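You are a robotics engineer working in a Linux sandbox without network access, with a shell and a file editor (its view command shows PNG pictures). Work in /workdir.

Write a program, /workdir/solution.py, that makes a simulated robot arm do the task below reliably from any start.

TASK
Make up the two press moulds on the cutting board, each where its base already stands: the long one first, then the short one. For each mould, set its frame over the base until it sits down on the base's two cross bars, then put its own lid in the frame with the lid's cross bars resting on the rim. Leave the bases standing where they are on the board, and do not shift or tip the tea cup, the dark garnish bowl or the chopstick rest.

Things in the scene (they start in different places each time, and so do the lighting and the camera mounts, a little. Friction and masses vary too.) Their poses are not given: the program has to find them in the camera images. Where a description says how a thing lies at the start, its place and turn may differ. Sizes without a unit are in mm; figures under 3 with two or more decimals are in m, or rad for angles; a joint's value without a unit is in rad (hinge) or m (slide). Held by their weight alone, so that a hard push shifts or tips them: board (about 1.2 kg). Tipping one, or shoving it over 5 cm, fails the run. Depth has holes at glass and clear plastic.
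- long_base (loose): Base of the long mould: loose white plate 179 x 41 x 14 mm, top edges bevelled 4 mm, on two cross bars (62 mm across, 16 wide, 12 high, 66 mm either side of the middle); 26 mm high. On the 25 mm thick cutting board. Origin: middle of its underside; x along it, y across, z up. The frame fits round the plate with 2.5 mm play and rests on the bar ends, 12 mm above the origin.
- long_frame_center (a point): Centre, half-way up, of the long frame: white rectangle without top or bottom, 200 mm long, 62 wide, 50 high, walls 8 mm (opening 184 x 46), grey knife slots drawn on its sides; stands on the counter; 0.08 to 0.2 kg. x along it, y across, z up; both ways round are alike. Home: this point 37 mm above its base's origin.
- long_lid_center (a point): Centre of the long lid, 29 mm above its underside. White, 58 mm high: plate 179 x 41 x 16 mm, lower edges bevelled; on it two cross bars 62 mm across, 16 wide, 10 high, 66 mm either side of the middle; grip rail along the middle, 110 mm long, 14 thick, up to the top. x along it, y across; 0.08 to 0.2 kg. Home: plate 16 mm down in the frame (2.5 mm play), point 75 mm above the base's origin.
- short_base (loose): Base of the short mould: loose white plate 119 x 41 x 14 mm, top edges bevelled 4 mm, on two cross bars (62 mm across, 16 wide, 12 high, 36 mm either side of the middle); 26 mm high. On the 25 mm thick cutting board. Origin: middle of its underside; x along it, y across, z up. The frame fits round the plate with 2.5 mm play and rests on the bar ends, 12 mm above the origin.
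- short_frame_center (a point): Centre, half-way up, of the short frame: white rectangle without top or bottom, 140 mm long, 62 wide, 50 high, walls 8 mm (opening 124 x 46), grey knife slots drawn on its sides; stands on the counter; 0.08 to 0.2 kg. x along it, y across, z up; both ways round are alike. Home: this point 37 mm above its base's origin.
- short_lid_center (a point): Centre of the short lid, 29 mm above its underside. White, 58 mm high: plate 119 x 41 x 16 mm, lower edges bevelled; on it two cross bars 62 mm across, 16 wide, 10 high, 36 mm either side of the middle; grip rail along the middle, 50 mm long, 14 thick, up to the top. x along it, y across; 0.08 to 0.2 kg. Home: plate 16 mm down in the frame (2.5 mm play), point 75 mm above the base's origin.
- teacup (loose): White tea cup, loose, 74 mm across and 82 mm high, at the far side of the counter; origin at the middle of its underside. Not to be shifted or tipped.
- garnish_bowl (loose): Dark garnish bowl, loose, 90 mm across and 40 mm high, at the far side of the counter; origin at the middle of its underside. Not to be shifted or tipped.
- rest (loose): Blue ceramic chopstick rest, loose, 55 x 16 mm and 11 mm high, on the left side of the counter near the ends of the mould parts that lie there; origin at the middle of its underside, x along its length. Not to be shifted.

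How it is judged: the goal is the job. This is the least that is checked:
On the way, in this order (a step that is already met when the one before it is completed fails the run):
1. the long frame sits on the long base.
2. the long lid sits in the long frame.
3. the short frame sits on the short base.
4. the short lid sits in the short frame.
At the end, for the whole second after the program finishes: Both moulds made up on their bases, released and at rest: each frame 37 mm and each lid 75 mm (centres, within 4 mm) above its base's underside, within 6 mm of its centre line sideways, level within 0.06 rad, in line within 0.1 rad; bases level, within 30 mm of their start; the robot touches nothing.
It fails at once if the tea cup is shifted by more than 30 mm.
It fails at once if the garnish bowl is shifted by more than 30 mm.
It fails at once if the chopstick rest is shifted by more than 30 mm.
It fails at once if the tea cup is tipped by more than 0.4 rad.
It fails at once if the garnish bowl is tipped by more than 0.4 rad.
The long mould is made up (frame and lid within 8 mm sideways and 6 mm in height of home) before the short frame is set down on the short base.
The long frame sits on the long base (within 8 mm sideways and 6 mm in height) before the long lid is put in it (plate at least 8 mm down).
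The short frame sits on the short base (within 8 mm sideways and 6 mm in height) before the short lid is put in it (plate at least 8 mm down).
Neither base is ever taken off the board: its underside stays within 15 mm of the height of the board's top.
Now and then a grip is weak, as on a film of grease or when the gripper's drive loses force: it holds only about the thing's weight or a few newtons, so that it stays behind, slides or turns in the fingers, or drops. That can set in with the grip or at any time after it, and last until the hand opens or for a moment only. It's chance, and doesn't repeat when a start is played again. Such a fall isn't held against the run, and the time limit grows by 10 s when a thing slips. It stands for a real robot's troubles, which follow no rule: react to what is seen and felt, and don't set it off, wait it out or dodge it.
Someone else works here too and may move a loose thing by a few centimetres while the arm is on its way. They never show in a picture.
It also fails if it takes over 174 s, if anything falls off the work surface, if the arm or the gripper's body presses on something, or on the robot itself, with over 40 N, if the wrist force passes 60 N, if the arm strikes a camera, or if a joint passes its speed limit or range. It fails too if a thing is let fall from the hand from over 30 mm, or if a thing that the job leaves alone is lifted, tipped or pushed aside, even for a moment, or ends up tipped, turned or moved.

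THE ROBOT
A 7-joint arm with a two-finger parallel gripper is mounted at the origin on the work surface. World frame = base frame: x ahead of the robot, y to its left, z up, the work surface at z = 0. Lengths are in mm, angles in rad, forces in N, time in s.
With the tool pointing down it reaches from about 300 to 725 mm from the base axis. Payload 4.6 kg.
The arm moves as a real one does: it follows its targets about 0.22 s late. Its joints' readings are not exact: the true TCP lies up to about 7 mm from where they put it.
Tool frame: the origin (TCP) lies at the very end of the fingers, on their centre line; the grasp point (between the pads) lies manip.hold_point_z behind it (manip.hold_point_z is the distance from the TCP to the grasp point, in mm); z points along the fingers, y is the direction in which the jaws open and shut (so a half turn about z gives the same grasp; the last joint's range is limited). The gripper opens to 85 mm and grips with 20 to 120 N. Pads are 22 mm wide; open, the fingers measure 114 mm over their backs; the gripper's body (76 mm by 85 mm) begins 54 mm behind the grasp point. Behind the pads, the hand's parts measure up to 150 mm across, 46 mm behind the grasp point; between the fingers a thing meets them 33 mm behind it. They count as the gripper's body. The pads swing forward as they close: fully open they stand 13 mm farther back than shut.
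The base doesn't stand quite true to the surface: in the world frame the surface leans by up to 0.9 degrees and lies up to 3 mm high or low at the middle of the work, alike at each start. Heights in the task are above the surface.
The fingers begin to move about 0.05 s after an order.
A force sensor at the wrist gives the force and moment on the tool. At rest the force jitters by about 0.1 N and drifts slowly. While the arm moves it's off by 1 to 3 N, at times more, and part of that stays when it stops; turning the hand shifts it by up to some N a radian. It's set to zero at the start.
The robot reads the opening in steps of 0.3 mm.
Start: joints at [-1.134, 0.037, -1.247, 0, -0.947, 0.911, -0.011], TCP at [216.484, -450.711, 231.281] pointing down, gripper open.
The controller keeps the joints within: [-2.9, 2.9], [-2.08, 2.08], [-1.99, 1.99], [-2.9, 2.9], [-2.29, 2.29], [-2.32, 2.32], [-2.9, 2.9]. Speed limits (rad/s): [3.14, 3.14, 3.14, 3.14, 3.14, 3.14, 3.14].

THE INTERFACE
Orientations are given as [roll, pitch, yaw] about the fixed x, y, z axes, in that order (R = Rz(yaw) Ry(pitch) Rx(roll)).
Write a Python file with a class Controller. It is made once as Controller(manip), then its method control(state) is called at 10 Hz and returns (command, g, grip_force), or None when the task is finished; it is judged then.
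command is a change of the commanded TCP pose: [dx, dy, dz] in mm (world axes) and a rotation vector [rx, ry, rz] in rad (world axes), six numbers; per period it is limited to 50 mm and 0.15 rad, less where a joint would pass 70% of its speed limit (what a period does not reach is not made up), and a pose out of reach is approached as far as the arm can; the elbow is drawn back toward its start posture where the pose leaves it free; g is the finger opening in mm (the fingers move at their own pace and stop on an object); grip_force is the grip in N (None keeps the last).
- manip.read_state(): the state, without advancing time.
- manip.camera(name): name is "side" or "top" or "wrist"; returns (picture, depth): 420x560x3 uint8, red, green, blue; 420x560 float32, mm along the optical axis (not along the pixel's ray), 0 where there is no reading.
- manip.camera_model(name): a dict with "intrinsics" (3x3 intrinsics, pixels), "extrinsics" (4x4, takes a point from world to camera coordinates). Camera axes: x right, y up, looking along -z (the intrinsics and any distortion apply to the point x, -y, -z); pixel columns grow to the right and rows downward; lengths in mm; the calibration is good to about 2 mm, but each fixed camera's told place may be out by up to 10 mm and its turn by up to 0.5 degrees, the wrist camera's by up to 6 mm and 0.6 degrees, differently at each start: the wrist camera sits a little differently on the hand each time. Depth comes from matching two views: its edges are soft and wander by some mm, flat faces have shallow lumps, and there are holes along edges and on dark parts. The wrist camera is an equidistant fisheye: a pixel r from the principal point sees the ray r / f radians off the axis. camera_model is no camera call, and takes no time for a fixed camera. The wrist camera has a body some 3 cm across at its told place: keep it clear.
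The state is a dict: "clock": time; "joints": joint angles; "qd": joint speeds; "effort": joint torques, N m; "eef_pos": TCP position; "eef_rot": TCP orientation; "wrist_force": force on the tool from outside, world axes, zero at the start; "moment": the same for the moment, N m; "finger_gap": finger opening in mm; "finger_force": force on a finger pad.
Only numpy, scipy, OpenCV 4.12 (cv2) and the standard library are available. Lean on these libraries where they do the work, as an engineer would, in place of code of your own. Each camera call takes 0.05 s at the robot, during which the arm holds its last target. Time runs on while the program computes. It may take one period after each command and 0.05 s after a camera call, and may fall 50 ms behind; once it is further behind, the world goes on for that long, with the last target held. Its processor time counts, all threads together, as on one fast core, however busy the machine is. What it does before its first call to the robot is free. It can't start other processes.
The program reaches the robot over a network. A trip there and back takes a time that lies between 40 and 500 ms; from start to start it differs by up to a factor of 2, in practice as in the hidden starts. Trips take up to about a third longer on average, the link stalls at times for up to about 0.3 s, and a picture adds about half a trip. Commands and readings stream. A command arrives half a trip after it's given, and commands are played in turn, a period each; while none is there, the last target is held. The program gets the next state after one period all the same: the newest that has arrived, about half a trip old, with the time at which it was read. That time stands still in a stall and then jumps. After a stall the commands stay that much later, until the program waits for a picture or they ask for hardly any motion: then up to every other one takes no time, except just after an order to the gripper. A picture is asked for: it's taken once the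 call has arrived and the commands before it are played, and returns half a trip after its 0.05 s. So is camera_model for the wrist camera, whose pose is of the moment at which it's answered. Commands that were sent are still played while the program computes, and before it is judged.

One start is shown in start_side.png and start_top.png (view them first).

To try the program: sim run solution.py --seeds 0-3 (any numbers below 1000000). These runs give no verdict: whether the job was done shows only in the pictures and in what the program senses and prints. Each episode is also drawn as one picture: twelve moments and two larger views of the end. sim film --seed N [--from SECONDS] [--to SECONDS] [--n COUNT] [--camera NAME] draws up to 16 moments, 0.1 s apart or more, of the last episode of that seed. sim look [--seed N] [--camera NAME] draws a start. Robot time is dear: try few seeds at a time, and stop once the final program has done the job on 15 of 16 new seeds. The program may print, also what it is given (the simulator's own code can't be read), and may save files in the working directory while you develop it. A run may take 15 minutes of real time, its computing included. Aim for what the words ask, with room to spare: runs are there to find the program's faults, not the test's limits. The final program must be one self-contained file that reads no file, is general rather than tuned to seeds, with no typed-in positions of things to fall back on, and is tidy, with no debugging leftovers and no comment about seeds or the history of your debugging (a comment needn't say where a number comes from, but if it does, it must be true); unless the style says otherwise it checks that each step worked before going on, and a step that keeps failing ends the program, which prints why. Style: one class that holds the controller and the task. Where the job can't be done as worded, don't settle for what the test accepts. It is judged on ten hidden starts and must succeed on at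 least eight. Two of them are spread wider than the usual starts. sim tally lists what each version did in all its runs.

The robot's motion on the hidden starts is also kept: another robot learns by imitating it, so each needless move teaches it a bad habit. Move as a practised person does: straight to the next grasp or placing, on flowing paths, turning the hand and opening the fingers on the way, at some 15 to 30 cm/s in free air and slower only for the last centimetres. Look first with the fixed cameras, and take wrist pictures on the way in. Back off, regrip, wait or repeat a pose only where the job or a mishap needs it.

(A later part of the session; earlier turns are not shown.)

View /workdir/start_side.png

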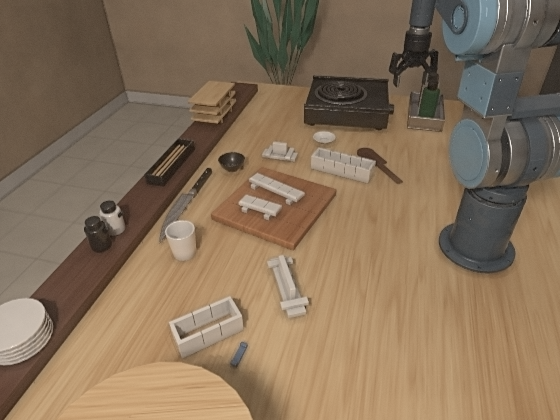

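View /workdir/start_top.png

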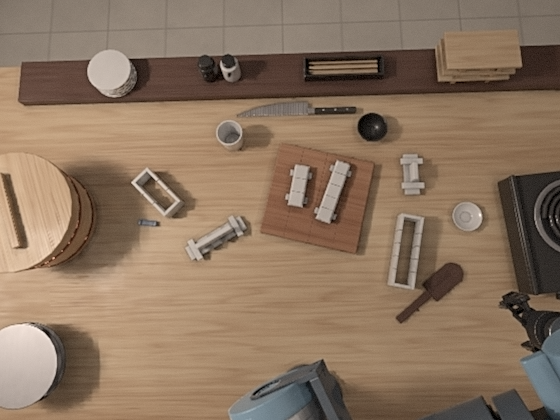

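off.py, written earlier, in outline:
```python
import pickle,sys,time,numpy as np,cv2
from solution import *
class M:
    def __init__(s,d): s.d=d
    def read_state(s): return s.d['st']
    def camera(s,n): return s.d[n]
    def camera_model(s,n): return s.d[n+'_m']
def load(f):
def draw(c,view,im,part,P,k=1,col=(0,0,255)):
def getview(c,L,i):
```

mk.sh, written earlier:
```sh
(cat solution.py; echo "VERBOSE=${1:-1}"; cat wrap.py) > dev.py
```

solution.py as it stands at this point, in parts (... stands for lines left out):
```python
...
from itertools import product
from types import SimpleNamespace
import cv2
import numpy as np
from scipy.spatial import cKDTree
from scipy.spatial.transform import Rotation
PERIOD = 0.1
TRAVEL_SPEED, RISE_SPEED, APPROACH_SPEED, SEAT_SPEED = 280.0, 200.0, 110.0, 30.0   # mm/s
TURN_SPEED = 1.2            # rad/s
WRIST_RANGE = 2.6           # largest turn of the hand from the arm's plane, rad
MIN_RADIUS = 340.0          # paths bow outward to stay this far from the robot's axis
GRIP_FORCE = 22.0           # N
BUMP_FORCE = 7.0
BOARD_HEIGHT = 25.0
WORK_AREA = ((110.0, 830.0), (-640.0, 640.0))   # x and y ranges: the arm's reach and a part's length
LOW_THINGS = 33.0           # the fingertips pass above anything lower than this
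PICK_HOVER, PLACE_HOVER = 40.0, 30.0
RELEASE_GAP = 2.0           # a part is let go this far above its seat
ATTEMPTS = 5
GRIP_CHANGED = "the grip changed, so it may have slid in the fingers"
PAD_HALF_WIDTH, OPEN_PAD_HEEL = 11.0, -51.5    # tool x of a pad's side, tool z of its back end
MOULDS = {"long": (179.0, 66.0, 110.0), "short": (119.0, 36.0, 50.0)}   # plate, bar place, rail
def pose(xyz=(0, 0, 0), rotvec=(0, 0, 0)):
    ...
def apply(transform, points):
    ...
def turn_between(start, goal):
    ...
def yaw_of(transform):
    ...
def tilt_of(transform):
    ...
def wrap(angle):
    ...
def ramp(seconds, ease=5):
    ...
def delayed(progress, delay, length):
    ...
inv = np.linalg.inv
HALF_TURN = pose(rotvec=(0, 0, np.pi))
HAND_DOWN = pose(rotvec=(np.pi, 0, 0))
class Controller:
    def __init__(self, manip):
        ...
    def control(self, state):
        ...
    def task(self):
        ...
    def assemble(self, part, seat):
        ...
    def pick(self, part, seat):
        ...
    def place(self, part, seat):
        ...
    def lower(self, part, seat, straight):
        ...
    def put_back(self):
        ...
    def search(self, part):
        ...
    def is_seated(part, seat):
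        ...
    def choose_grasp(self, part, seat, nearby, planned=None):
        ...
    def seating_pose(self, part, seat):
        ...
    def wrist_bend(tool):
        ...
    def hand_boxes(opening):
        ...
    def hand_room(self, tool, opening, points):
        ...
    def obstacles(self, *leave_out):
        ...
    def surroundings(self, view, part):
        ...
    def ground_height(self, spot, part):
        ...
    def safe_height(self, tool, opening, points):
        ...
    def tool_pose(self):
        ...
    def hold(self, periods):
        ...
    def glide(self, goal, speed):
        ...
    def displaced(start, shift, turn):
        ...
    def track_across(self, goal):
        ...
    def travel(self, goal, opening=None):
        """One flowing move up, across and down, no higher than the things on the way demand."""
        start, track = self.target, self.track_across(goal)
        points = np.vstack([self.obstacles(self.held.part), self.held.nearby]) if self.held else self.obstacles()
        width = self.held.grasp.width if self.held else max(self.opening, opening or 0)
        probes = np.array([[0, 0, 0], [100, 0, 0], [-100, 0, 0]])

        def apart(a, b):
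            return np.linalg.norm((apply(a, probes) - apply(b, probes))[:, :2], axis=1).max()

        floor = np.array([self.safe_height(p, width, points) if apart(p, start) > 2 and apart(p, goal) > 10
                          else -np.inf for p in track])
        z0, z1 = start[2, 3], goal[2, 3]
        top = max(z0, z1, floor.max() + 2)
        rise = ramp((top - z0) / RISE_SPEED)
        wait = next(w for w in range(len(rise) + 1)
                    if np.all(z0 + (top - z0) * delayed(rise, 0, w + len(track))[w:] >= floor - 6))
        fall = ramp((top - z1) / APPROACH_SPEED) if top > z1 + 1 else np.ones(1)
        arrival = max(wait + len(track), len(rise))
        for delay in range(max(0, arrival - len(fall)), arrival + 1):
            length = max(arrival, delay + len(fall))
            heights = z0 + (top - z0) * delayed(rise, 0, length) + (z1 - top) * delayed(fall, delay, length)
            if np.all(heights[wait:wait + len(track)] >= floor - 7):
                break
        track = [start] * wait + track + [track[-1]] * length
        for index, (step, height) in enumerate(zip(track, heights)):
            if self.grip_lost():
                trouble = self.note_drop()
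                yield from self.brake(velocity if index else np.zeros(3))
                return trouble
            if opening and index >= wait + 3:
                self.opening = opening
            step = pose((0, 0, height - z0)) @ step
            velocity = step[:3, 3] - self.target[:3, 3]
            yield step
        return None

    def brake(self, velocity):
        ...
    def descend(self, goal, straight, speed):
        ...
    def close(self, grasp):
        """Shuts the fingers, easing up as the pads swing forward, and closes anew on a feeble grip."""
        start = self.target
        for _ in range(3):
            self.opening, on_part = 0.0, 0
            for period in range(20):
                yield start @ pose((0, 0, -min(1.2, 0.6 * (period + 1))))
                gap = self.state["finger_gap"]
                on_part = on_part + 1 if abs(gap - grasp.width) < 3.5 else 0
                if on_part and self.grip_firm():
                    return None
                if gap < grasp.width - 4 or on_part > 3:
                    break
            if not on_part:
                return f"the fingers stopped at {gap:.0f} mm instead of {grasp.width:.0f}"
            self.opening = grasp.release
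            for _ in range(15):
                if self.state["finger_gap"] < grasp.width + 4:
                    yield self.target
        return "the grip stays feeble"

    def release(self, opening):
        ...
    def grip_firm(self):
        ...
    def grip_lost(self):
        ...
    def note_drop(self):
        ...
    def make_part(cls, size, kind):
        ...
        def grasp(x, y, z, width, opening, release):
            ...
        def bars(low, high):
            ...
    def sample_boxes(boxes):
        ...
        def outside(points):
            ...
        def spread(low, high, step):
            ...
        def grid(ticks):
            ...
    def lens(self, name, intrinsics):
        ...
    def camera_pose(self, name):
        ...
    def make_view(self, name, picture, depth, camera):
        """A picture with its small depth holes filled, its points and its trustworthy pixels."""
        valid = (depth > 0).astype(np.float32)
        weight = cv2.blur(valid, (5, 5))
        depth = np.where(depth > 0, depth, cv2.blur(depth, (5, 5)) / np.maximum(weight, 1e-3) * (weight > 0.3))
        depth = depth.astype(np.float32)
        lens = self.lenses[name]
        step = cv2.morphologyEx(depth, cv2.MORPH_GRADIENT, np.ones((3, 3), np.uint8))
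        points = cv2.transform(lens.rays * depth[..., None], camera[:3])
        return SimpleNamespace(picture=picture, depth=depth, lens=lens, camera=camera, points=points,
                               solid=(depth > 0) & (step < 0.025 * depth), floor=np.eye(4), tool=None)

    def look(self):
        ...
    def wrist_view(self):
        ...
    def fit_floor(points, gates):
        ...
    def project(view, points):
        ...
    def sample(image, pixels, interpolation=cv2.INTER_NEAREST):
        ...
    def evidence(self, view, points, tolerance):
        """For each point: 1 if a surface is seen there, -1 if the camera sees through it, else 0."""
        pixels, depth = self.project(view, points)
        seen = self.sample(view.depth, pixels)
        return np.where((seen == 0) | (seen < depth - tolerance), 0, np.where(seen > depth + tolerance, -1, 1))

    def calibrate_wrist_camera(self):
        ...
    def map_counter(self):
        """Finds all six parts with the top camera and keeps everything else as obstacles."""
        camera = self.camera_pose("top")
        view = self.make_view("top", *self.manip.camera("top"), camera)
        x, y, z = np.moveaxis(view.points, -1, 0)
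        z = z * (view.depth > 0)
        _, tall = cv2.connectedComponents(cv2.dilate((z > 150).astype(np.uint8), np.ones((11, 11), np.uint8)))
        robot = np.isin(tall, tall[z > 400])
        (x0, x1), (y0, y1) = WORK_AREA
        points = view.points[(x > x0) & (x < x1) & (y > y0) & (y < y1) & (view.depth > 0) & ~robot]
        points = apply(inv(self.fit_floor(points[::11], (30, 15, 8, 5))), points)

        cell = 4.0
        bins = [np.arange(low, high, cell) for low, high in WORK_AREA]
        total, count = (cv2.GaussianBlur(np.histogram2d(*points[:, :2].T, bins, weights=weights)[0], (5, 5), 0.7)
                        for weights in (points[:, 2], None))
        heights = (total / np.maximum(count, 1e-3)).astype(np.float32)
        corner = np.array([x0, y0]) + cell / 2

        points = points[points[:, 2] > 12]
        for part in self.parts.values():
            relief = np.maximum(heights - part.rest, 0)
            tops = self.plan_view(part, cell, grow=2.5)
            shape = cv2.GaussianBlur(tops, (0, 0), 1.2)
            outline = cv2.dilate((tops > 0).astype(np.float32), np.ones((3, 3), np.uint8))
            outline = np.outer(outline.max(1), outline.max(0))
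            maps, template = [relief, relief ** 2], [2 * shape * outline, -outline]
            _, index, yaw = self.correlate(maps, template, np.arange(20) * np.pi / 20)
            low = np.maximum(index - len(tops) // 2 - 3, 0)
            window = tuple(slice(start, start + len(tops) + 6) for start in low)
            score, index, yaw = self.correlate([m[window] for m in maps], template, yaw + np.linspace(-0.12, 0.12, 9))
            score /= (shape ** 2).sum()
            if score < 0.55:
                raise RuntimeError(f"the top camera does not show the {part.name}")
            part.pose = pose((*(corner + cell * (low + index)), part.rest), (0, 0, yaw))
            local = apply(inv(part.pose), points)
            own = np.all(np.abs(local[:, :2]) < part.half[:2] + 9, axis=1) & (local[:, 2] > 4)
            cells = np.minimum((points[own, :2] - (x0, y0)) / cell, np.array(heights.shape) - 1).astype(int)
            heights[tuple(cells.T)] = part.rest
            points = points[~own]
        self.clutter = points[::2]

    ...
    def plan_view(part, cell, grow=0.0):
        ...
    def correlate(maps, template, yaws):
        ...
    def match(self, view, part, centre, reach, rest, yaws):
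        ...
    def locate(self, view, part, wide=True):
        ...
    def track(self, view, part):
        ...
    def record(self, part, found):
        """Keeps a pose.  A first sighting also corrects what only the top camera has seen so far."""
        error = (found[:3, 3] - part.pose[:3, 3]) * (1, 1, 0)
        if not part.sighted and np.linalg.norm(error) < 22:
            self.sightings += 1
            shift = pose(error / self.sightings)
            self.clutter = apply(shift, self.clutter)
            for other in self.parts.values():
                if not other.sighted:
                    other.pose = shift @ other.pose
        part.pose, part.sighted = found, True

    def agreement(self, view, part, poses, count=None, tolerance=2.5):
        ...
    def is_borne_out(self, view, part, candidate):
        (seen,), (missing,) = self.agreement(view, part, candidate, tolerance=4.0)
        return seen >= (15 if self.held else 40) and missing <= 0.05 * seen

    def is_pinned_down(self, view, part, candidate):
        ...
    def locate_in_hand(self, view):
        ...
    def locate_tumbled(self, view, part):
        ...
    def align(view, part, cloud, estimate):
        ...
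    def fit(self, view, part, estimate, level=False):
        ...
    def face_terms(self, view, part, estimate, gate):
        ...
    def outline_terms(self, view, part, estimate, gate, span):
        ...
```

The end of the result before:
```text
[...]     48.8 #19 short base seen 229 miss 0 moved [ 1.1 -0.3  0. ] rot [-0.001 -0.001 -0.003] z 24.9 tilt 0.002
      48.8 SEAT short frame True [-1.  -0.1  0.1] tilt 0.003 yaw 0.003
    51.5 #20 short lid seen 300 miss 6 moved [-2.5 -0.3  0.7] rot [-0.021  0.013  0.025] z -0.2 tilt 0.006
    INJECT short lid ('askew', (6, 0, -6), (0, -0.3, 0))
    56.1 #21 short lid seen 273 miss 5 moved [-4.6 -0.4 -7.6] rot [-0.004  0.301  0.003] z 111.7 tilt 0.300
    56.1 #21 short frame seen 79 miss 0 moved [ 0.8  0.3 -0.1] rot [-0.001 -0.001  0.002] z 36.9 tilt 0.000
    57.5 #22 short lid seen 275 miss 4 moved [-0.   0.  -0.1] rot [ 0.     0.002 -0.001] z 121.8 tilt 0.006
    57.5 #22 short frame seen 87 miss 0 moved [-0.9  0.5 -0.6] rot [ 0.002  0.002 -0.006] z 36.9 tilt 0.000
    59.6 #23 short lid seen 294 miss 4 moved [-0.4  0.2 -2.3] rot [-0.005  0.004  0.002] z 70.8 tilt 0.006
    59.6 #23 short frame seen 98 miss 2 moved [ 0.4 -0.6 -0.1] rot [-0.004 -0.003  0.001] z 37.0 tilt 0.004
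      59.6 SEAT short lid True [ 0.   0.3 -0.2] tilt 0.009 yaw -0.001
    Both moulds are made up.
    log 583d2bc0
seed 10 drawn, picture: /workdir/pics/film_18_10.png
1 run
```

```bash
cd /workdir; cat > ed.py <<'E'
s=open('solution.py').read()
def rep(a,b):
    global s
    assert s.count(a)>=1,a
    s=s.replace(a,b)
rep("""        seen = self.sample(view.depth, pixels)
        return np.where((seen == 0) | (seen < depth - tolerance), 0, np.where(seen > depth + tolerance, -1, 1))
""","""        there = np.abs(self.sample(view.depth, pixels) - depth) < tolerance
        return np.where(there, 1, np.where(self.sample(view.nearest, pixels) > depth + tolerance, -1, 0))
""")
rep("""        step = cv2.morphologyEx(depth, cv2.MORPH_GRADIENT, np.ones((3, 3), np.uint8))
""","""        nearest, farthest = cv2.erode(depth, None), cv2.dilate(depth, None)
""")
rep("""        return SimpleNamespace(picture=picture, depth=depth, lens=lens, camera=camera, points=points,
                               solid=(depth > 0) & (step < 0.025 * depth), floor=np.eye(4), tool=None)
""","""        return SimpleNamespace(picture=picture, depth=depth, nearest=nearest, lens=lens, camera=camera,
                               points=points, solid=farthest - nearest < 0.025 * depth, floor=None, tool=None)
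""")
rep("""        return seen >= (15 if self.held else 40) and missing <= 0.05 * seen
""","""        buried = apply(inv(view.floor) @ candidate, part.points)[:, 2].min() < -6
        return seen >= (15 if self.held else 40) and missing <= 0.04 * seen and not buried
""")
rep("pose(error / self.sightings)","pose(error / (self.sightings + 1))")
rep("on_part > 3","on_part > 5")
rep("if score < 0.55:","if score < 0.45:")
rep("""        track = [start] * wait""","""        velocity = np.zeros(3)
        track = [start] * wait""")
rep("self.brake(velocity if index else np.zeros(3))","self.brake(velocity)")
open('solution.py','w').write(s)
E
python3 ed.py; cat > chk.py <<'E'
from off import *
import glob
rng=np.random.default_rng(0);worst=[];bad=0;n=0
for f in sorted(glob.glob('data/????????.pkl')):
    c,d,L=load(f[5:-4]); om=c.correlate; out=[]
    def m(maps,t,y):
        r=om(maps,t,y); N=(t[0]**2/4).sum()
        if len(y)==20:
            h=maps[0].copy(); cv2.circle(h,(int(r[1][1]),int(r[1][0])),22,0,-1); out.append('(%.2f)'%(om([h,h**2],t,y)[0]/N))
        else: out.append('%.2f'%(r[0]/N))
        return r
    c.correlate=m; c.map_counter(); c.correlate=om; print(' '.join(out))
    for V in L['views']:
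        v,_=getview(c,L,V['idx']); c.held=V['held'] and SimpleNamespace()
        fits=[x for x in L['fits'] if x[0]==V['idx']]
        if len(fits)>2 or (len(fits)==2 and not V['held']) or not fits: continue
        j,nm,e,r=fits[-1]
        if V['held'] and nm==V['held'][0]: continue
        p=c.parts[nm]; se,mi=c.agreement(v,p,r,tolerance=4); worst.append(mi[0]/se[0])
        for k in range(3):
            a=rng.uniform(0,6.3);D=rng.uniform(15,55)
            p.pose=r@pose((D*np.cos(a),D*np.sin(a),0),(0,0,rng.uniform(-.35,.35)));p.sighted=True
            ok=c.locate(v,p); er=np.linalg.norm((inv(r)@p.pose)[:3,3]); n+=1
            if not ok or er>1.3: bad+=1;print(f,j,nm,bool(V['held']),ok,round(er,1),round(D))
print(np.sort(worst)[-8:],bad,n)
E
OPENBLAS_NUM_THREADS=1 python3 chk.py; OPENBLAS_NUM_THREADS=1 python3 syn.py | awk '{print $4,$5,($7>3?"off":"ok")}' | sort | uniq -c
```

```text
(0.68) 0.97 (0.42) 0.98 (0.54) 0.89 (0.61) 0.94 (0.66) 0.96 (0.73) 0.96
(0.54) 0.97 (0.55) 0.95 (0.58) 0.91 (0.61) 0.94 (0.69) 0.95 (0.68) 0.95
(0.71) 0.97 (0.43) 0.97 (0.60) 0.93 (0.64) 0.93 (0.67) 0.96 (0.70) 0.97
data/583d2bc0.pkl 7 long frame False False 54.1 54
data/583d2bc0.pkl 7 long frame False False 25.8 26
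data/583d2bc0.pkl 7 long frame False False 35.4 35
(0.69) 0.96 (0.55) 0.97 (0.58) 0.88 (0.68) 0.87 (0.66) 0.95 (0.69) 0.95
(0.69) 0.96 (0.47) 0.98 (0.52) 0.89 (0.61) 0.93 (0.68) 0.96 (0.69) 0.97
(0.67) 0.97 (0.54) 0.96 (0.54) 0.89 (0.64) 0.91 (0.67) 0.96 (0.68) 0.97
(0.62) 0.97 (0.56) 0.96 (0.56) 0.94 (0.61) 0.89 (0.67) 0.96 (0.71) 0.95
(0.49) 0.97 (0.54) 0.98 (0.69) 0.91 (0.62) 0.93 (0.67) 0.97 (0.70) 0.97
(0.62) 0.98 (0.47) 0.97 (0.55) 0.92 (0.61) 0.91 (0.67) 0.95 (0.69) 0.95
(0.67) 0.97 (0.54) 0.96 (0.61) 0.91 (0.61) 0.91 (0.66) 0.97 (0.67) 0.97
data/ca0744c0.pkl 14 short frame True True 1.6 19
data/ca0744c0.pkl 14 short frame True True 1.6 23
data/ca0744c0.pkl 14 short frame True True 1.5 29
(0.54) 0.97 (0.51) 0.96 (0.55) 0.90 (0.63) 0.91 (0.67) 0.96 (0.68) 0.95
(0.67) 0.97 (0.49) 0.96 (0.55) 0.93 (0.60) 0.88 (0.67) 0.98 (0.68) 0.97
(0.55) 0.96 (0.50) 0.98 (0.56) 0.89 (0.62) 0.90 (0.67) 0.96 (0.67) 0.97
[0.00333333 0.0033557  0.003367   0.00470588 0.00630915 0.00675676
 0.00684932 0.00909091] 6 339
      6 False False off
     27 False True ok
      7 True True ok
```

```bash
cd /workdir; sh mk.sh 1; (cat dev.py; cat <<'E'
_Dev=Controller
class Controller(_Dev):
    def place(s,part,seat):
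        d={'long base':(28,-22,.15),'long frame':(-30,8,0),'short base':(-12,36,-.2),'short frame':(25,20,.1)}[seat.name]
        seat.pose=seat.pose@pose((d[0],d[1],0),(0,0,d[2])); print('INJECT',d)
        return (yield from super().place(part,seat))
E
) > f3.py; sim run f3.py --seeds 13
```

```bash
cd /workdir; sed -n 1,425p solution.py; awk 'length>120' solution.py
```

```text
seed 13: ran (50.72 s, 0.73 s of it while the program computed)
  peaks (forces smoothed over 0.04 s; joint_speed as a share of its limit): {'wrist_N': 11.07, 'joint_speed': 0.29}; upsets: ['long_frame was moved 32 mm at 1.9 s']
  printed:
    3.2 #2 long frame seen 335 miss 0 moved [-4.3 37.2  0.2] rot [0.    0.021 0.002] z -0.3 tilt 0.001
    INJECT (28, -22, 0.15)
    7.7 #3 long frame seen 154 miss 0 moved [ 1.8 -0.1 -1.1] rot [-0.003 -0.     0.   ] z 79.8 tilt 0.023
    7.7 #3 long base seen 115 miss 110 moved [20.4 25.6  1.8] rot [-0.002  0.024 -0.147] z 24.9 tilt 0.001
    7.7 #3 long base seen 177 miss 0 moved [-23.5  32.    2.8] rot [-0.004  0.024 -0.154] z 24.9 tilt 0.001
    9.1 #4 long frame seen 155 miss 0 moved [ 0.1  0.2 -0. ] rot [ 0.005  0.    -0.   ] z 83.4 tilt 0.003
    9.1 #4 long base seen 381 miss 0 moved [ 0.1  1.3 -0.3] rot [ 0.003 -0.    -0.003] z 24.9 tilt 0.000
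    11.0 #5 long frame seen 163 miss 0 moved [-0.3  0.2 -2.4] rot [ 0.002  0.001 -0.001] z 36.7 tilt 0.002
    11.0 #5 long base seen 313 miss 0 moved [ 0.8 -0.1 -0.2] rot [ 0.004 -0.001  0.002] z 24.9 tilt 0.004
      11.0 SEAT long frame True [-1.1  0.3 -0.2] tilt 0.003 yaw -0.003
    11.0 #5 short base seen 59 miss 0 moved [3.5 5.4 0.4] rot [-0.027  0.029 -0.008] z 24.8 tilt 0.026
    14.1 #6 long lid seen 435 miss 2 moved [ 0.  -1.9  1.5] rot [-0.014 -0.022  0.016] z -0.4 tilt 0.006
    INJECT (-30, 8, 0)
    18.6 #7 long lid seen 280 miss 0 moved [-1.   0.1 -0.7] rot [ 0.004 -0.    -0.001] z 118.5 tilt 0.003
    18.6 #7 long frame seen 41 miss 0 moved [28.3 -7.  -0. ] rot [-0.002 -0.001 -0.001] z 36.7 tilt 0.000
    18.6 #7 long frame seen 41 miss 0 moved [28.3 -7.  -0. ] rot [-0.002 -0.001 -0.001] z 36.7 tilt 0.000
    20.1 #8 long base seen 319 miss 0 moved [-0.7 -1.5  0.5] rot [-0.005 -0.    -0.006] z 24.9 tilt 0.000
    20.1 #8 short base seen 109 miss 0 moved [-1.  -0.   0.7] rot [ 0.024 -0.007  0.005] z 24.7 tilt 0.000
    20.1 #8 long frame seen 139 miss 0 moved [29.2 -8.7  0.4] rot [-0.003 -0.002  0.002] z 36.6 tilt 0.000
    21.9 #9 long lid seen 282 miss 0 moved [-0.1  0.3 -0. ] rot [ 0.005  0.    -0.001] z 118.8 tilt 0.006
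    21.9 #9 long frame seen 85 miss 0 moved [-0.4  1.4  0.1] rot [0.001 0.001 0.   ] z 36.7 tilt 0.000
    24.0 #10 long lid seen 355 miss 0 moved [ 0.4 -0.6 -2.5] rot [ 0.001 -0.     0.002] z 70.6 tilt 0.001
    24.0 #10 long frame seen 111 miss 0 moved [ 0.8 -0.7 -0.5] rot [-0.002  0.001 -0.   ] z 36.6 tilt 0.003
      24.0 SEAT long lid True [-1.3  1.3  0. ] tilt 0.001 yaw -0.002
    27.3 #11 short frame seen 332 miss 0 moved [-3.   1.2  4.2] rot [-0.025 -0.014  0.032] z -0.3 tilt 0.001
    INJECT (-12, 36, -0.2)
    32.5 #12 short frame seen 183 miss 0 moved [-0.6  0.1 -0.6] rot [-0.001  0.    -0.003] z 80.1 tilt 0.024
    32.5 #12 short base seen 44 miss 35 moved [ -1.4 -39.2   1.5] rot [ 0.024 -0.005  0.159] z 24.9 tilt 0.001
    32.5 #12 short base seen 123 miss 0 moved [ 18.7 -32.7   1.8] rot [ 0.025 -0.005  0.226] z 24.9 tilt 0.000
    34.5 #13 short frame seen 201 miss 0 moved [ 0.2 -0.2 -3.6] rot [-0.003 -0.004  0.001] z 79.3 tilt 0.007
    34.5 #13 short base seen 252 miss 0 moved [-0.2 -1.6  0.2] rot [-0.002  0.001 -0.013] z 24.8 tilt 0.000
    36.4 #14 short frame seen 194 miss 0 moved [ 0.1 -0.3 -2.1] rot [-0.004 -0.001 -0.001] z 36.7 tilt 0.005
    36.4 #14 short base seen 233 miss 0 moved [-0.2  0.1  0.1] rot [ 0.005 -0.     0.001] z 24.9 tilt 0.006
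      36.4 SEAT short frame True [ 0.1  0.3 -0.2] tilt 0.002 yaw 0.002
    39.9 #15 short lid seen 294 miss 1 moved [-3.8 -0.4  0.8] rot [-0.007 -0.02   0.024] z -0.3 tilt 0.007
    INJECT (25, 20, 0.1)
    44.8 #16 short lid seen 190 miss 2 moved [-0.9 -0.1 -0.8] rot [ 0.    -0.001 -0.   ] z 118.6 tilt 0.005
    44.8 #16 short frame seen 64 miss 0 moved [-25.9 -17.2  -0.2] rot [ 0.005  0.001 -0.103] z 36.7 tilt 0.000
    46.1 #17 short lid seen 190 miss 2 moved [0.  0.1 0. ] rot [-0.002 -0.001 -0.001] z 118.2 tilt 0.002
    46.1 #17 short frame seen 74 miss 0 moved [-0.1 -0.5  0.6] rot [-0.001  0.     0.003] z 36.6 tilt 0.000
    48.1 #18 short lid seen 248 miss 2 moved [ 0.1 -0.3 -2.2] rot [ 0.003 -0.001  0.001] z 70.7 tilt 0.003
    48.1 #18 short frame seen 119 miss 0 moved [-0.2  0.3 -0.2] rot [-0.002 -0.002  0.   ] z 36.7 tilt 0.002
      48.1 SEAT short lid True [ 0.3 -0.6 -0. ] tilt 0.005 yaw 0.001
    Both moulds are made up.
    log f9357c72
seed 13 drawn, picture: /workdir/pics/film_19_13.png
1 run
```

```text
"""Makes up two press moulds: frame over base, then lid in frame, the long mould first.

The top camera maps the counter.  A wrist picture just above each grasp and each placing gives the
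exact poses; at a placing it shows the held part and its seat together, so that the errors of the
arm and of the camera mount cancel.  Lengths are in mm and poses are 4x4 matrices.  A part's origin
is the middle of its underside, with x along it and z up.
"""
from itertools import product
from types import SimpleNamespace

import cv2
import numpy as np
from scipy.spatial import cKDTree
from scipy.spatial.transform import Rotation

PERIOD = 0.1
TRAVEL_SPEED, RISE_SPEED, APPROACH_SPEED, SEAT_SPEED = 280.0, 200.0, 110.0, 30.0   # mm/s
TURN_SPEED = 1.2            # rad/s
WRIST_RANGE = 2.6           # largest turn of the hand from the arm's plane, rad
MIN_RADIUS = 340.0          # paths bow outward to stay this far from the robot's axis
GRIP_FORCE = 22.0           # N
BUMP_FORCE = 7.0
BOARD_HEIGHT = 25.0
WORK_AREA = ((110.0, 830.0), (-640.0, 640.0))   # x and y ranges: the arm's reach and a part's length
LOW_THINGS = 33.0           # the fingertips pass above anything lower than this
PICK_HOVER, PLACE_HOVER = 40.0, 30.0
RELEASE_GAP = 2.0           # a part is let go this far above its seat
ATTEMPTS = 5
GRIP_CHANGED = "the grip changed, so it may have slid in the fingers"
PAD_HALF_WIDTH, OPEN_PAD_HEEL = 11.0, -51.5    # tool x of a pad's side, tool z of its back end
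MOULDS = {"long": (179.0, 66.0, 110.0), "short": (119.0, 36.0, 50.0)}   # plate, bar place, rail


def pose(xyz=(0, 0, 0), rotvec=(0, 0, 0)):
    result = np.eye(4)
    result[:3, :3] = Rotation.from_rotvec(np.array(rotvec, float)).as_matrix()
    result[:3, 3] = xyz
    return result


def apply(transform, points):
    return points @ transform[:3, :3].T + transform[:3, 3]


def turn_between(start, goal):
    """Rotation vector, in world axes, that takes one pose's orientation to the other's."""
    return Rotation.from_matrix(goal[:3, :3] @ start[:3, :3].T).as_rotvec()


def yaw_of(transform):
    return np.arctan2(transform[1, 0], transform[0, 0])


def tilt_of(transform):
    return np.arccos(min(1.0, abs(transform[2, 2])))


def wrap(angle):
    return (angle + np.pi) % (2 * np.pi) - np.pi


def ramp(seconds, ease=5):
    """Progress from 0 to 1, period by period: steady speed with a soft start and stop."""
    speed = np.convolve(np.ones(max(1, int(np.ceil(seconds / PERIOD)))), np.hanning(ease + 2)[1:-1])
    return np.cumsum(speed) / speed.sum()


def delayed(progress, delay, length):
    return np.concatenate([np.zeros(delay), progress, np.ones(length)])[:length]


inv = np.linalg.inv
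HALF_TURN = pose(rotvec=(0, 0, np.pi))
HAND_DOWN = pose(rotvec=(np.pi, 0, 0))


class Controller:
    def __init__(self, manip):
        cv2.setNumThreads(1)
        self.manip = manip
        self.parts = {f"{size} {kind}": self.make_part(size, kind)
                      for kind in ("base", "frame", "lid") for size in MOULDS}
        self.state = manip.read_state()
        self.target = self.tool_pose()
        self.opening = 85.0
        self.held = None
        self.lenses = {}
        self.mount = None
        self.clutter = np.zeros((0, 3))
        self.sightings = 0
        self.steps = self.task()

    def control(self, state):
        self.state = state
        try:
            goal = next(self.steps)
        except StopIteration:
            return None
        except RuntimeError as reason:
            print(f"Giving up: {reason}")
            return None
        command = np.concatenate([goal[:3, 3] - self.target[:3, 3], turn_between(self.target, goal)])
        self.target = goal
        return command, self.opening, GRIP_FORCE

    # ------------------------------------------------------------------ the task

    def task(self):
        self.map_counter()
        self.calibrate_wrist_camera()
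        for size in MOULDS:
            base, frame, lid = (self.parts[f"{size} {kind}"] for kind in ("base", "frame", "lid"))
            yield from self.assemble(frame, base)
            yield from self.assemble(lid, frame)
        yield from self.glide(pose((0, 0, 70)) @ self.target, RISE_SPEED)
        yield from self.hold(3)
        print("Both moulds are made up.")

    def assemble(self, part, seat):
        for _ in range(ATTEMPTS):
            trouble = yield from self.pick(part, seat)
            if not trouble and self.held:
                trouble = yield from self.place(part, seat)
            if not trouble:
                return
            print(f"{self.state['clock']:.1f} s, {part.name}: {trouble}")
        raise RuntimeError(f"the {part.name} is not on the {seat.name} after {ATTEMPTS} attempts")

    def pick(self, part, seat):
        """Takes hold of the part, unless it already sits on its seat.  Returns what went wrong."""
        view = grasp = None
        if part.astray:
            view = yield from self.search(part)
            if self.is_seated(part, seat):
                return None
        else:
            grasp = self.choose_grasp(part, seat, self.obstacles(part))
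        for _ in range(4):
            if view is None:
                hover = part.pose @ grasp.tool @ pose((0, 0, grasp.tool[2, 3] - part.height - PICK_HOVER))
                yield from self.travel(hover, grasp.opening)
                view = yield from self.look()
                if not self.locate(view, part):
                    part.astray = True
                    return "it is not where it was expected"
            nearby = self.surroundings(view, part)
            grasp = self.choose_grasp(part, seat, nearby, grasp)
            goal = part.pose @ grasp.tool
            offset = inv(goal) @ self.target
            if (np.hypot(*offset[:2, 3]) < 45 and -offset[2, 3] > part.height - grasp.tool[2, 3] + 20
                    and np.linalg.norm(turn_between(self.target, goal)) < 0.4):
                break
            view = None
        else:
            return "the hand could not be lined up with it"
        self.opening = grasp.opening
        trouble = yield from self.descend(goal, part.height - grasp.tool[2, 3] + 8, APPROACH_SPEED)
        if not trouble:
            trouble = yield from self.close(grasp)
        if trouble:
            yield from self.release(grasp.opening)
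            yield from self.glide(self.target @ pose((0, 0, -50)), APPROACH_SPEED)
            part.astray = True
            return trouble
        self.held = SimpleNamespace(part=part, grasp=grasp, pose=inv(grasp.tool), origin=part.pose,
                                    nearby=nearby[nearby[:, 2] > LOW_THINGS][::3])
        return None

    def place(self, part, seat):
        """Puts the held part on its seat and checks it there.  Returns what went wrong."""
        held = self.held
        sink = seat.height - part.home[2, 3]
        stand_off = pose((-7 if part.kind == "lid" else 0, 0, 0))   # so that the frame's end shows past a lid
        for _ in range(4):
            goal = self.seating_pose(part, seat)
            trouble = yield from self.travel(pose((0, 0, sink + PLACE_HOVER)) @ goal @ stand_off)
            if trouble:
                return trouble
            view = yield from self.look()
            if self.grip_lost():
                return self.note_drop()
            if not self.locate_in_hand(view):
                yield from self.put_back()
                return "it has turned too far in the fingers"
            if not self.locate(view, seat):
                yield from self.search(seat)
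                if not self.held:
                    return "it slipped out of the fingers"
                continue
            goal = self.seating_pose(part, seat)
            offset = inv(goal) @ self.target
            if np.hypot(*offset[:2, 3]) > 25 or np.linalg.norm(turn_between(self.target, goal)) > 0.2:
                continue
            trouble = yield from self.lower(part, seat, sink + 6)
            if not self.held:
                return trouble
            if not trouble:
                break
            print(f"{self.state['clock']:.1f} s, {part.name}: {trouble}")
            yield from self.glide(pose((0, 0, sink + PLACE_HOVER)) @ goal, APPROACH_SPEED)
        else:
            yield from self.put_back()
            return f"it does not go onto the {seat.name}"
        part.pose = self.target @ held.pose
        yield from self.release(held.grasp.release)
        view = self.wrist_view()
        if self.track(view, part) and self.track(view, seat) and self.is_seated(part, seat):
            if not self.parts["short base"].sighted:
                self.locate(view, self.parts["short base"])
            return None
        part.astray = True
        return f"it is not seen to sit on the {seat.name}"

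    def lower(self, part, seat, straight):
        """Lowers the held part home, measuring it anew whenever the grip changes on the way."""
        for _ in range(ATTEMPTS):
            trouble = yield from self.descend(self.seating_pose(part, seat), straight, SEAT_SPEED)
            if trouble != GRIP_CHANGED:
                break
            view = yield from self.look()
            if self.grip_lost():
                return self.note_drop()
            if not self.locate_in_hand(view):
                break
        return trouble

    def put_back(self):
        """Sets the held part down where it was picked up, to be grasped afresh."""
        held, part = self.held, self.held.part
        goal = held.origin @ held.grasp.tool
        lowest = apply(goal @ held.pose, part.points)[:, 2].min()
        goal = pose((0, 0, apply(held.origin, part.points)[:, 2].min() - lowest + 2)) @ goal
        if not (yield from self.travel(pose((0, 0, 60)) @ goal)):
            for _ in range(ATTEMPTS):
                if (yield from self.descend(goal, 40, SEAT_SPEED)) != GRIP_CHANGED:
                    break
        if self.held:
            part.pose, part.astray = held.origin, True
            yield from self.release(held.grasp.opening)

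    def search(self, part):
        """Looks for a part that is not where it should be, from ever higher above that place."""
        for height in (100, 180, 270):
            spot = part.pose[:3, 3]
            ground = max(self.ground_height(spot, part) - 20, spot[2], 0)
            above = pose((spot[0], spot[1], ground + height), (0, 0, yaw_of(self.target))) @ HAND_DOWN
            if self.held:
                above = above @ pose((-40, -60, 0))
            if (yield from self.travel(above, None if self.held else 80.0)):
                return None
            view = yield from self.look()
            for other in self.parts.values():
                if other is not part and not (self.held and other is self.held.part):
                    if np.linalg.norm(other.pose[:2, 3] - spot[:2]) < 200:
                        self.locate(view, other, wide=False)
            if self.locate(view, part) or (not self.held and self.locate_tumbled(view, part)):
                part.astray = False
                return view
        raise RuntimeError(f"the {part.name} cannot be found")

    @staticmethod
    def is_seated(part, seat):
        error = inv(seat.pose @ part.home) @ part.pose
        return (np.all(np.abs(error[:3, 3]) < (5.5, 5.5, 3.0)) and tilt_of(error) < 0.045
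                and abs(error[1, 0]) < 0.08)

    # ------------------------------------------------------------------ grasps and clearance

    def choose_grasp(self, part, seat, nearby, planned=None):
        """The grasp that leaves the hand room, here and at the seat, for the least turning.

        A central grasp is preferred.  A first plan keeps extra margins and is then held to,
        unless a closer look shows that it leaves too little room.
        """
        wrist_range, wanted_room = (WRIST_RANGE, 5.0) if planned else (WRIST_RANGE - 0.4, 8.0)
        if part.kind == "frame" and part.pose[2, 2] < 0:
            part.pose = part.pose @ pose((0, 0, part.height)) @ HAND_DOWN
        if part.pose[2, 2] < 0.55:
            raise RuntimeError(f"the {part.name} has fallen over and cannot be grasped from above")
        around_seat = self.obstacles(part, seat)
        options = []
        for grasp in part.grasps:
            for flip, seat_flip in product((np.eye(4), HALF_TURN), repeat=2):
                tool = grasp.tool @ flip
                start, end = part.pose @ tool, seat.pose @ part.home @ seat_flip @ tool
                bends = [self.wrist_bend(p) for p in (self.target, start, end)]
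                room = min(self.hand_room(start, grasp.opening, nearby),
                           self.hand_room(end, grasp.release, around_seat))
                cost = (np.abs(np.diff(bends)).sum() + 0.4 * np.abs(bends[1:]).sum()
                        + 100 * max(0.0, np.abs(bends[1:]).max() - wrist_range)
                        + 5 * max(0.0, wanted_room - room) + 4 * np.any(tool[:2, 3] != 0))
                if planned and np.allclose(tool, planned.tool):
                    cost -= 6
                options.append((cost, SimpleNamespace(**{**vars(grasp), "tool": tool, "end": end})))
        return min(options, key=lambda option: option[0])[1]

    def seating_pose(self, part, seat):
        """The tool pose that puts the held part home, the way round that was planned."""
        home = seat.pose @ part.home @ pose((0, 0, RELEASE_GAP))
        return min((home @ flip @ inv(self.held.pose) for flip in (np.eye(4), HALF_TURN)),
                   key=lambda goal: np.linalg.norm(turn_between(self.held.grasp.end, goal)))

    @staticmethod
    def wrist_bend(tool):
        return wrap(yaw_of(tool) - np.arctan2(tool[1, 3], tool[0, 3]))

    @staticmethod
    def hand_boxes(opening):
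        """Fingers, linkage, body and camera as (centre x, half x, half y, height above the TCP)."""
        return [(0, 13, opening / 2 + 15, 0), (0, 20, opening / 2 + 24, 45),
                (0, 20, 64 + opening / 8, 60), (0, 43, 43, 70), (70, 25, 35, 120)]

    def hand_room(self, tool, opening, points):
        """Distance from the hand, and the way it comes in, to the nearest of the points."""
        x, y, z = apply(inv(tool), points[points[:, 2] > LOW_THINGS]).T
        gaps = [np.linalg.norm(np.maximum([abs(x - cx) - hx, abs(y) - hy, z + up], 0), axis=0)
                for cx, hx, hy, up in self.hand_boxes(opening)]
        return np.min(gaps, initial=50.0)

    def obstacles(self, *leave_out):
        """Points on everything that is known to stand on the counter."""
        names = {part.name for part in leave_out}
        return np.vstack([self.clutter] + [apply(part.pose, part.points[::10])
                                           for part in self.parts.values() if part.name not in names])

    def surroundings(self, view, part):
        """Points that a wrist picture shows around a part, without the part and the hand."""
        points = view.points[::3, ::3][view.solid[::3, ::3]]
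        local = apply(inv(part.pose), points)
        own = np.all(np.abs(local - (0, 0, part.height / 2)) < part.half + 5, axis=1)
        return points[~own & (apply(inv(view.tool), points)[:, 2] > 5)]

    def ground_height(self, spot, part):
        points = self.obstacles(part)
        return points[np.linalg.norm(points[:, :2] - spot[:2], axis=1) < 60, 2].max(initial=0.0)

    def safe_height(self, tool, opening, points):
        """Lowest TCP height at which the hand and its load pass over the points with a margin."""
        x, y, _ = apply(inv(pose(tool[:3, 3], (0, 0, yaw_of(tool))) @ HAND_DOWN), points).T
        boxes = [(cx, 0, hx, hy, up - 18) for cx, hx, hy, up in self.hand_boxes(opening)]
        if self.held:
            load = apply(self.held.pose, self.held.part.points)
            low, high = load.min(0), load.max(0)
            boxes.append((*(low + high)[:2] / 2, *(high - low)[:2] / 2, -high[2] - 25))
        return max(points[(abs(x - cx) < hx + 18) & (abs(y - cy) < hy + 18), 2].max(initial=5.0) - up
                   for cx, cy, hx, hy, up in boxes)

    # ------------------------------------------------------------------ motion

    def tool_pose(self):
        return pose(self.state["eef_pos"], Rotation.from_euler("xyz", self.state["eef_rot"]).as_rotvec())

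    def hold(self, periods):
        for _ in range(periods):
            yield self.target

    def glide(self, goal, speed):
        start = self.target
        shift, turn = goal[:3, 3] - start[:3, 3], turn_between(start, goal)
        for s in ramp(max(np.linalg.norm(shift) / speed, np.linalg.norm(turn) / TURN_SPEED)):
            yield self.displaced(start, s * shift, s * turn)

    @staticmethod
    def displaced(start, shift, turn):
        result = pose(rotvec=turn) @ start
        result[:3, 3] = start[:3, 3] + shift
        return result

    def track_across(self, goal):
        """The level part of a move to the goal: a pose for each period, at the present height."""
        start = self.target
        shift = (goal[:3, 3] - start[:3, 3]) * (1, 1, 0)
        bearings = [np.arctan2(p[1, 3], p[0, 3]) for p in (start, goal)]
        spin = self.wrist_bend(goal) - self.wrist_bend(start) + bearings[1] - bearings[0]
        lean = turn_between(start, pose(rotvec=(0, 0, -spin)) @ goal)
        middle = (start[:3, 3] + shift / 2) * (1, 1, 0)
        radius = np.linalg.norm(middle)
        bow = middle / radius * np.clip(MIN_RADIUS - radius, 0, np.linalg.norm(shift) / 4)
        seconds = max(np.linalg.norm(shift) / TRAVEL_SPEED, np.hypot(spin, np.linalg.norm(lean)) / TURN_SPEED)
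        track = []
        for s in ramp(seconds):
            step = pose(rotvec=(0, 0, s * spin)) @ pose(rotvec=s * lean) @ start
            step[:3, 3] = start[:3, 3] + s * shift + 4 * s * (1 - s) * bow
            track.append(step)
        return track

    def travel(self, goal, opening=None):
        """One flowing move up, across and down, no higher than the things on the way demand."""
        start, track = self.target, self.track_across(goal)
        points = np.vstack([self.obstacles(self.held.part), self.held.nearby]) if self.held else self.obstacles()
        width = self.held.grasp.width if self.held else max(self.opening, opening or 0)
        probes = np.array([[0, 0, 0], [100, 0, 0], [-100, 0, 0]])

        def apart(a, b):
            return np.linalg.norm((apply(a, probes) - apply(b, probes))[:, :2], axis=1).max()

        floor = np.array([self.safe_height(p, width, points) if apart(p, start) > 2 and apart(p, goal) > 10
                          else -np.inf for p in track])
        z0, z1 = start[2, 3], goal[2, 3]
        top = max(z0, z1, floor.max() + 2)
        rise = ramp((top - z0) / RISE_SPEED)
        wait = next(w for w in range(len(rise) + 1)
                    if np.all(z0 + (top - z0) * delayed(rise, 0, w + len(track))[w:] >= floor - 6))
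        fall = ramp((top - z1) / APPROACH_SPEED) if top > z1 + 1 else np.ones(1)
        arrival = max(wait + len(track), len(rise))
        for delay in range(max(0, arrival - len(fall)), arrival + 1):
            length = max(arrival, delay + len(fall))
            heights = z0 + (top - z0) * delayed(rise, 0, length) + (z1 - top) * delayed(fall, delay, length)
            if np.all(heights[wait:wait + len(track)] >= floor - 7):
                break
        velocity = np.zeros(3)
        track = [start] * wait + track + [track[-1]] * length
        for index, (step, height) in enumerate(zip(track, heights)):
            if self.grip_lost():
                trouble = self.note_drop()
                yield from self.brake(velocity)
                return trouble
            if opening and index >= wait + 3:
                self.opening = opening
            step = pose((0, 0, height - z0)) @ step
            velocity = step[:3, 3] - self.target[:3, 3]
            yield step
        return None

    def brake(self, velocity):
        return SimpleNamespace(name=f"{size} {kind}", kind=kind, boxes=boxes, points=points, normals=normals, edges=edges,
```

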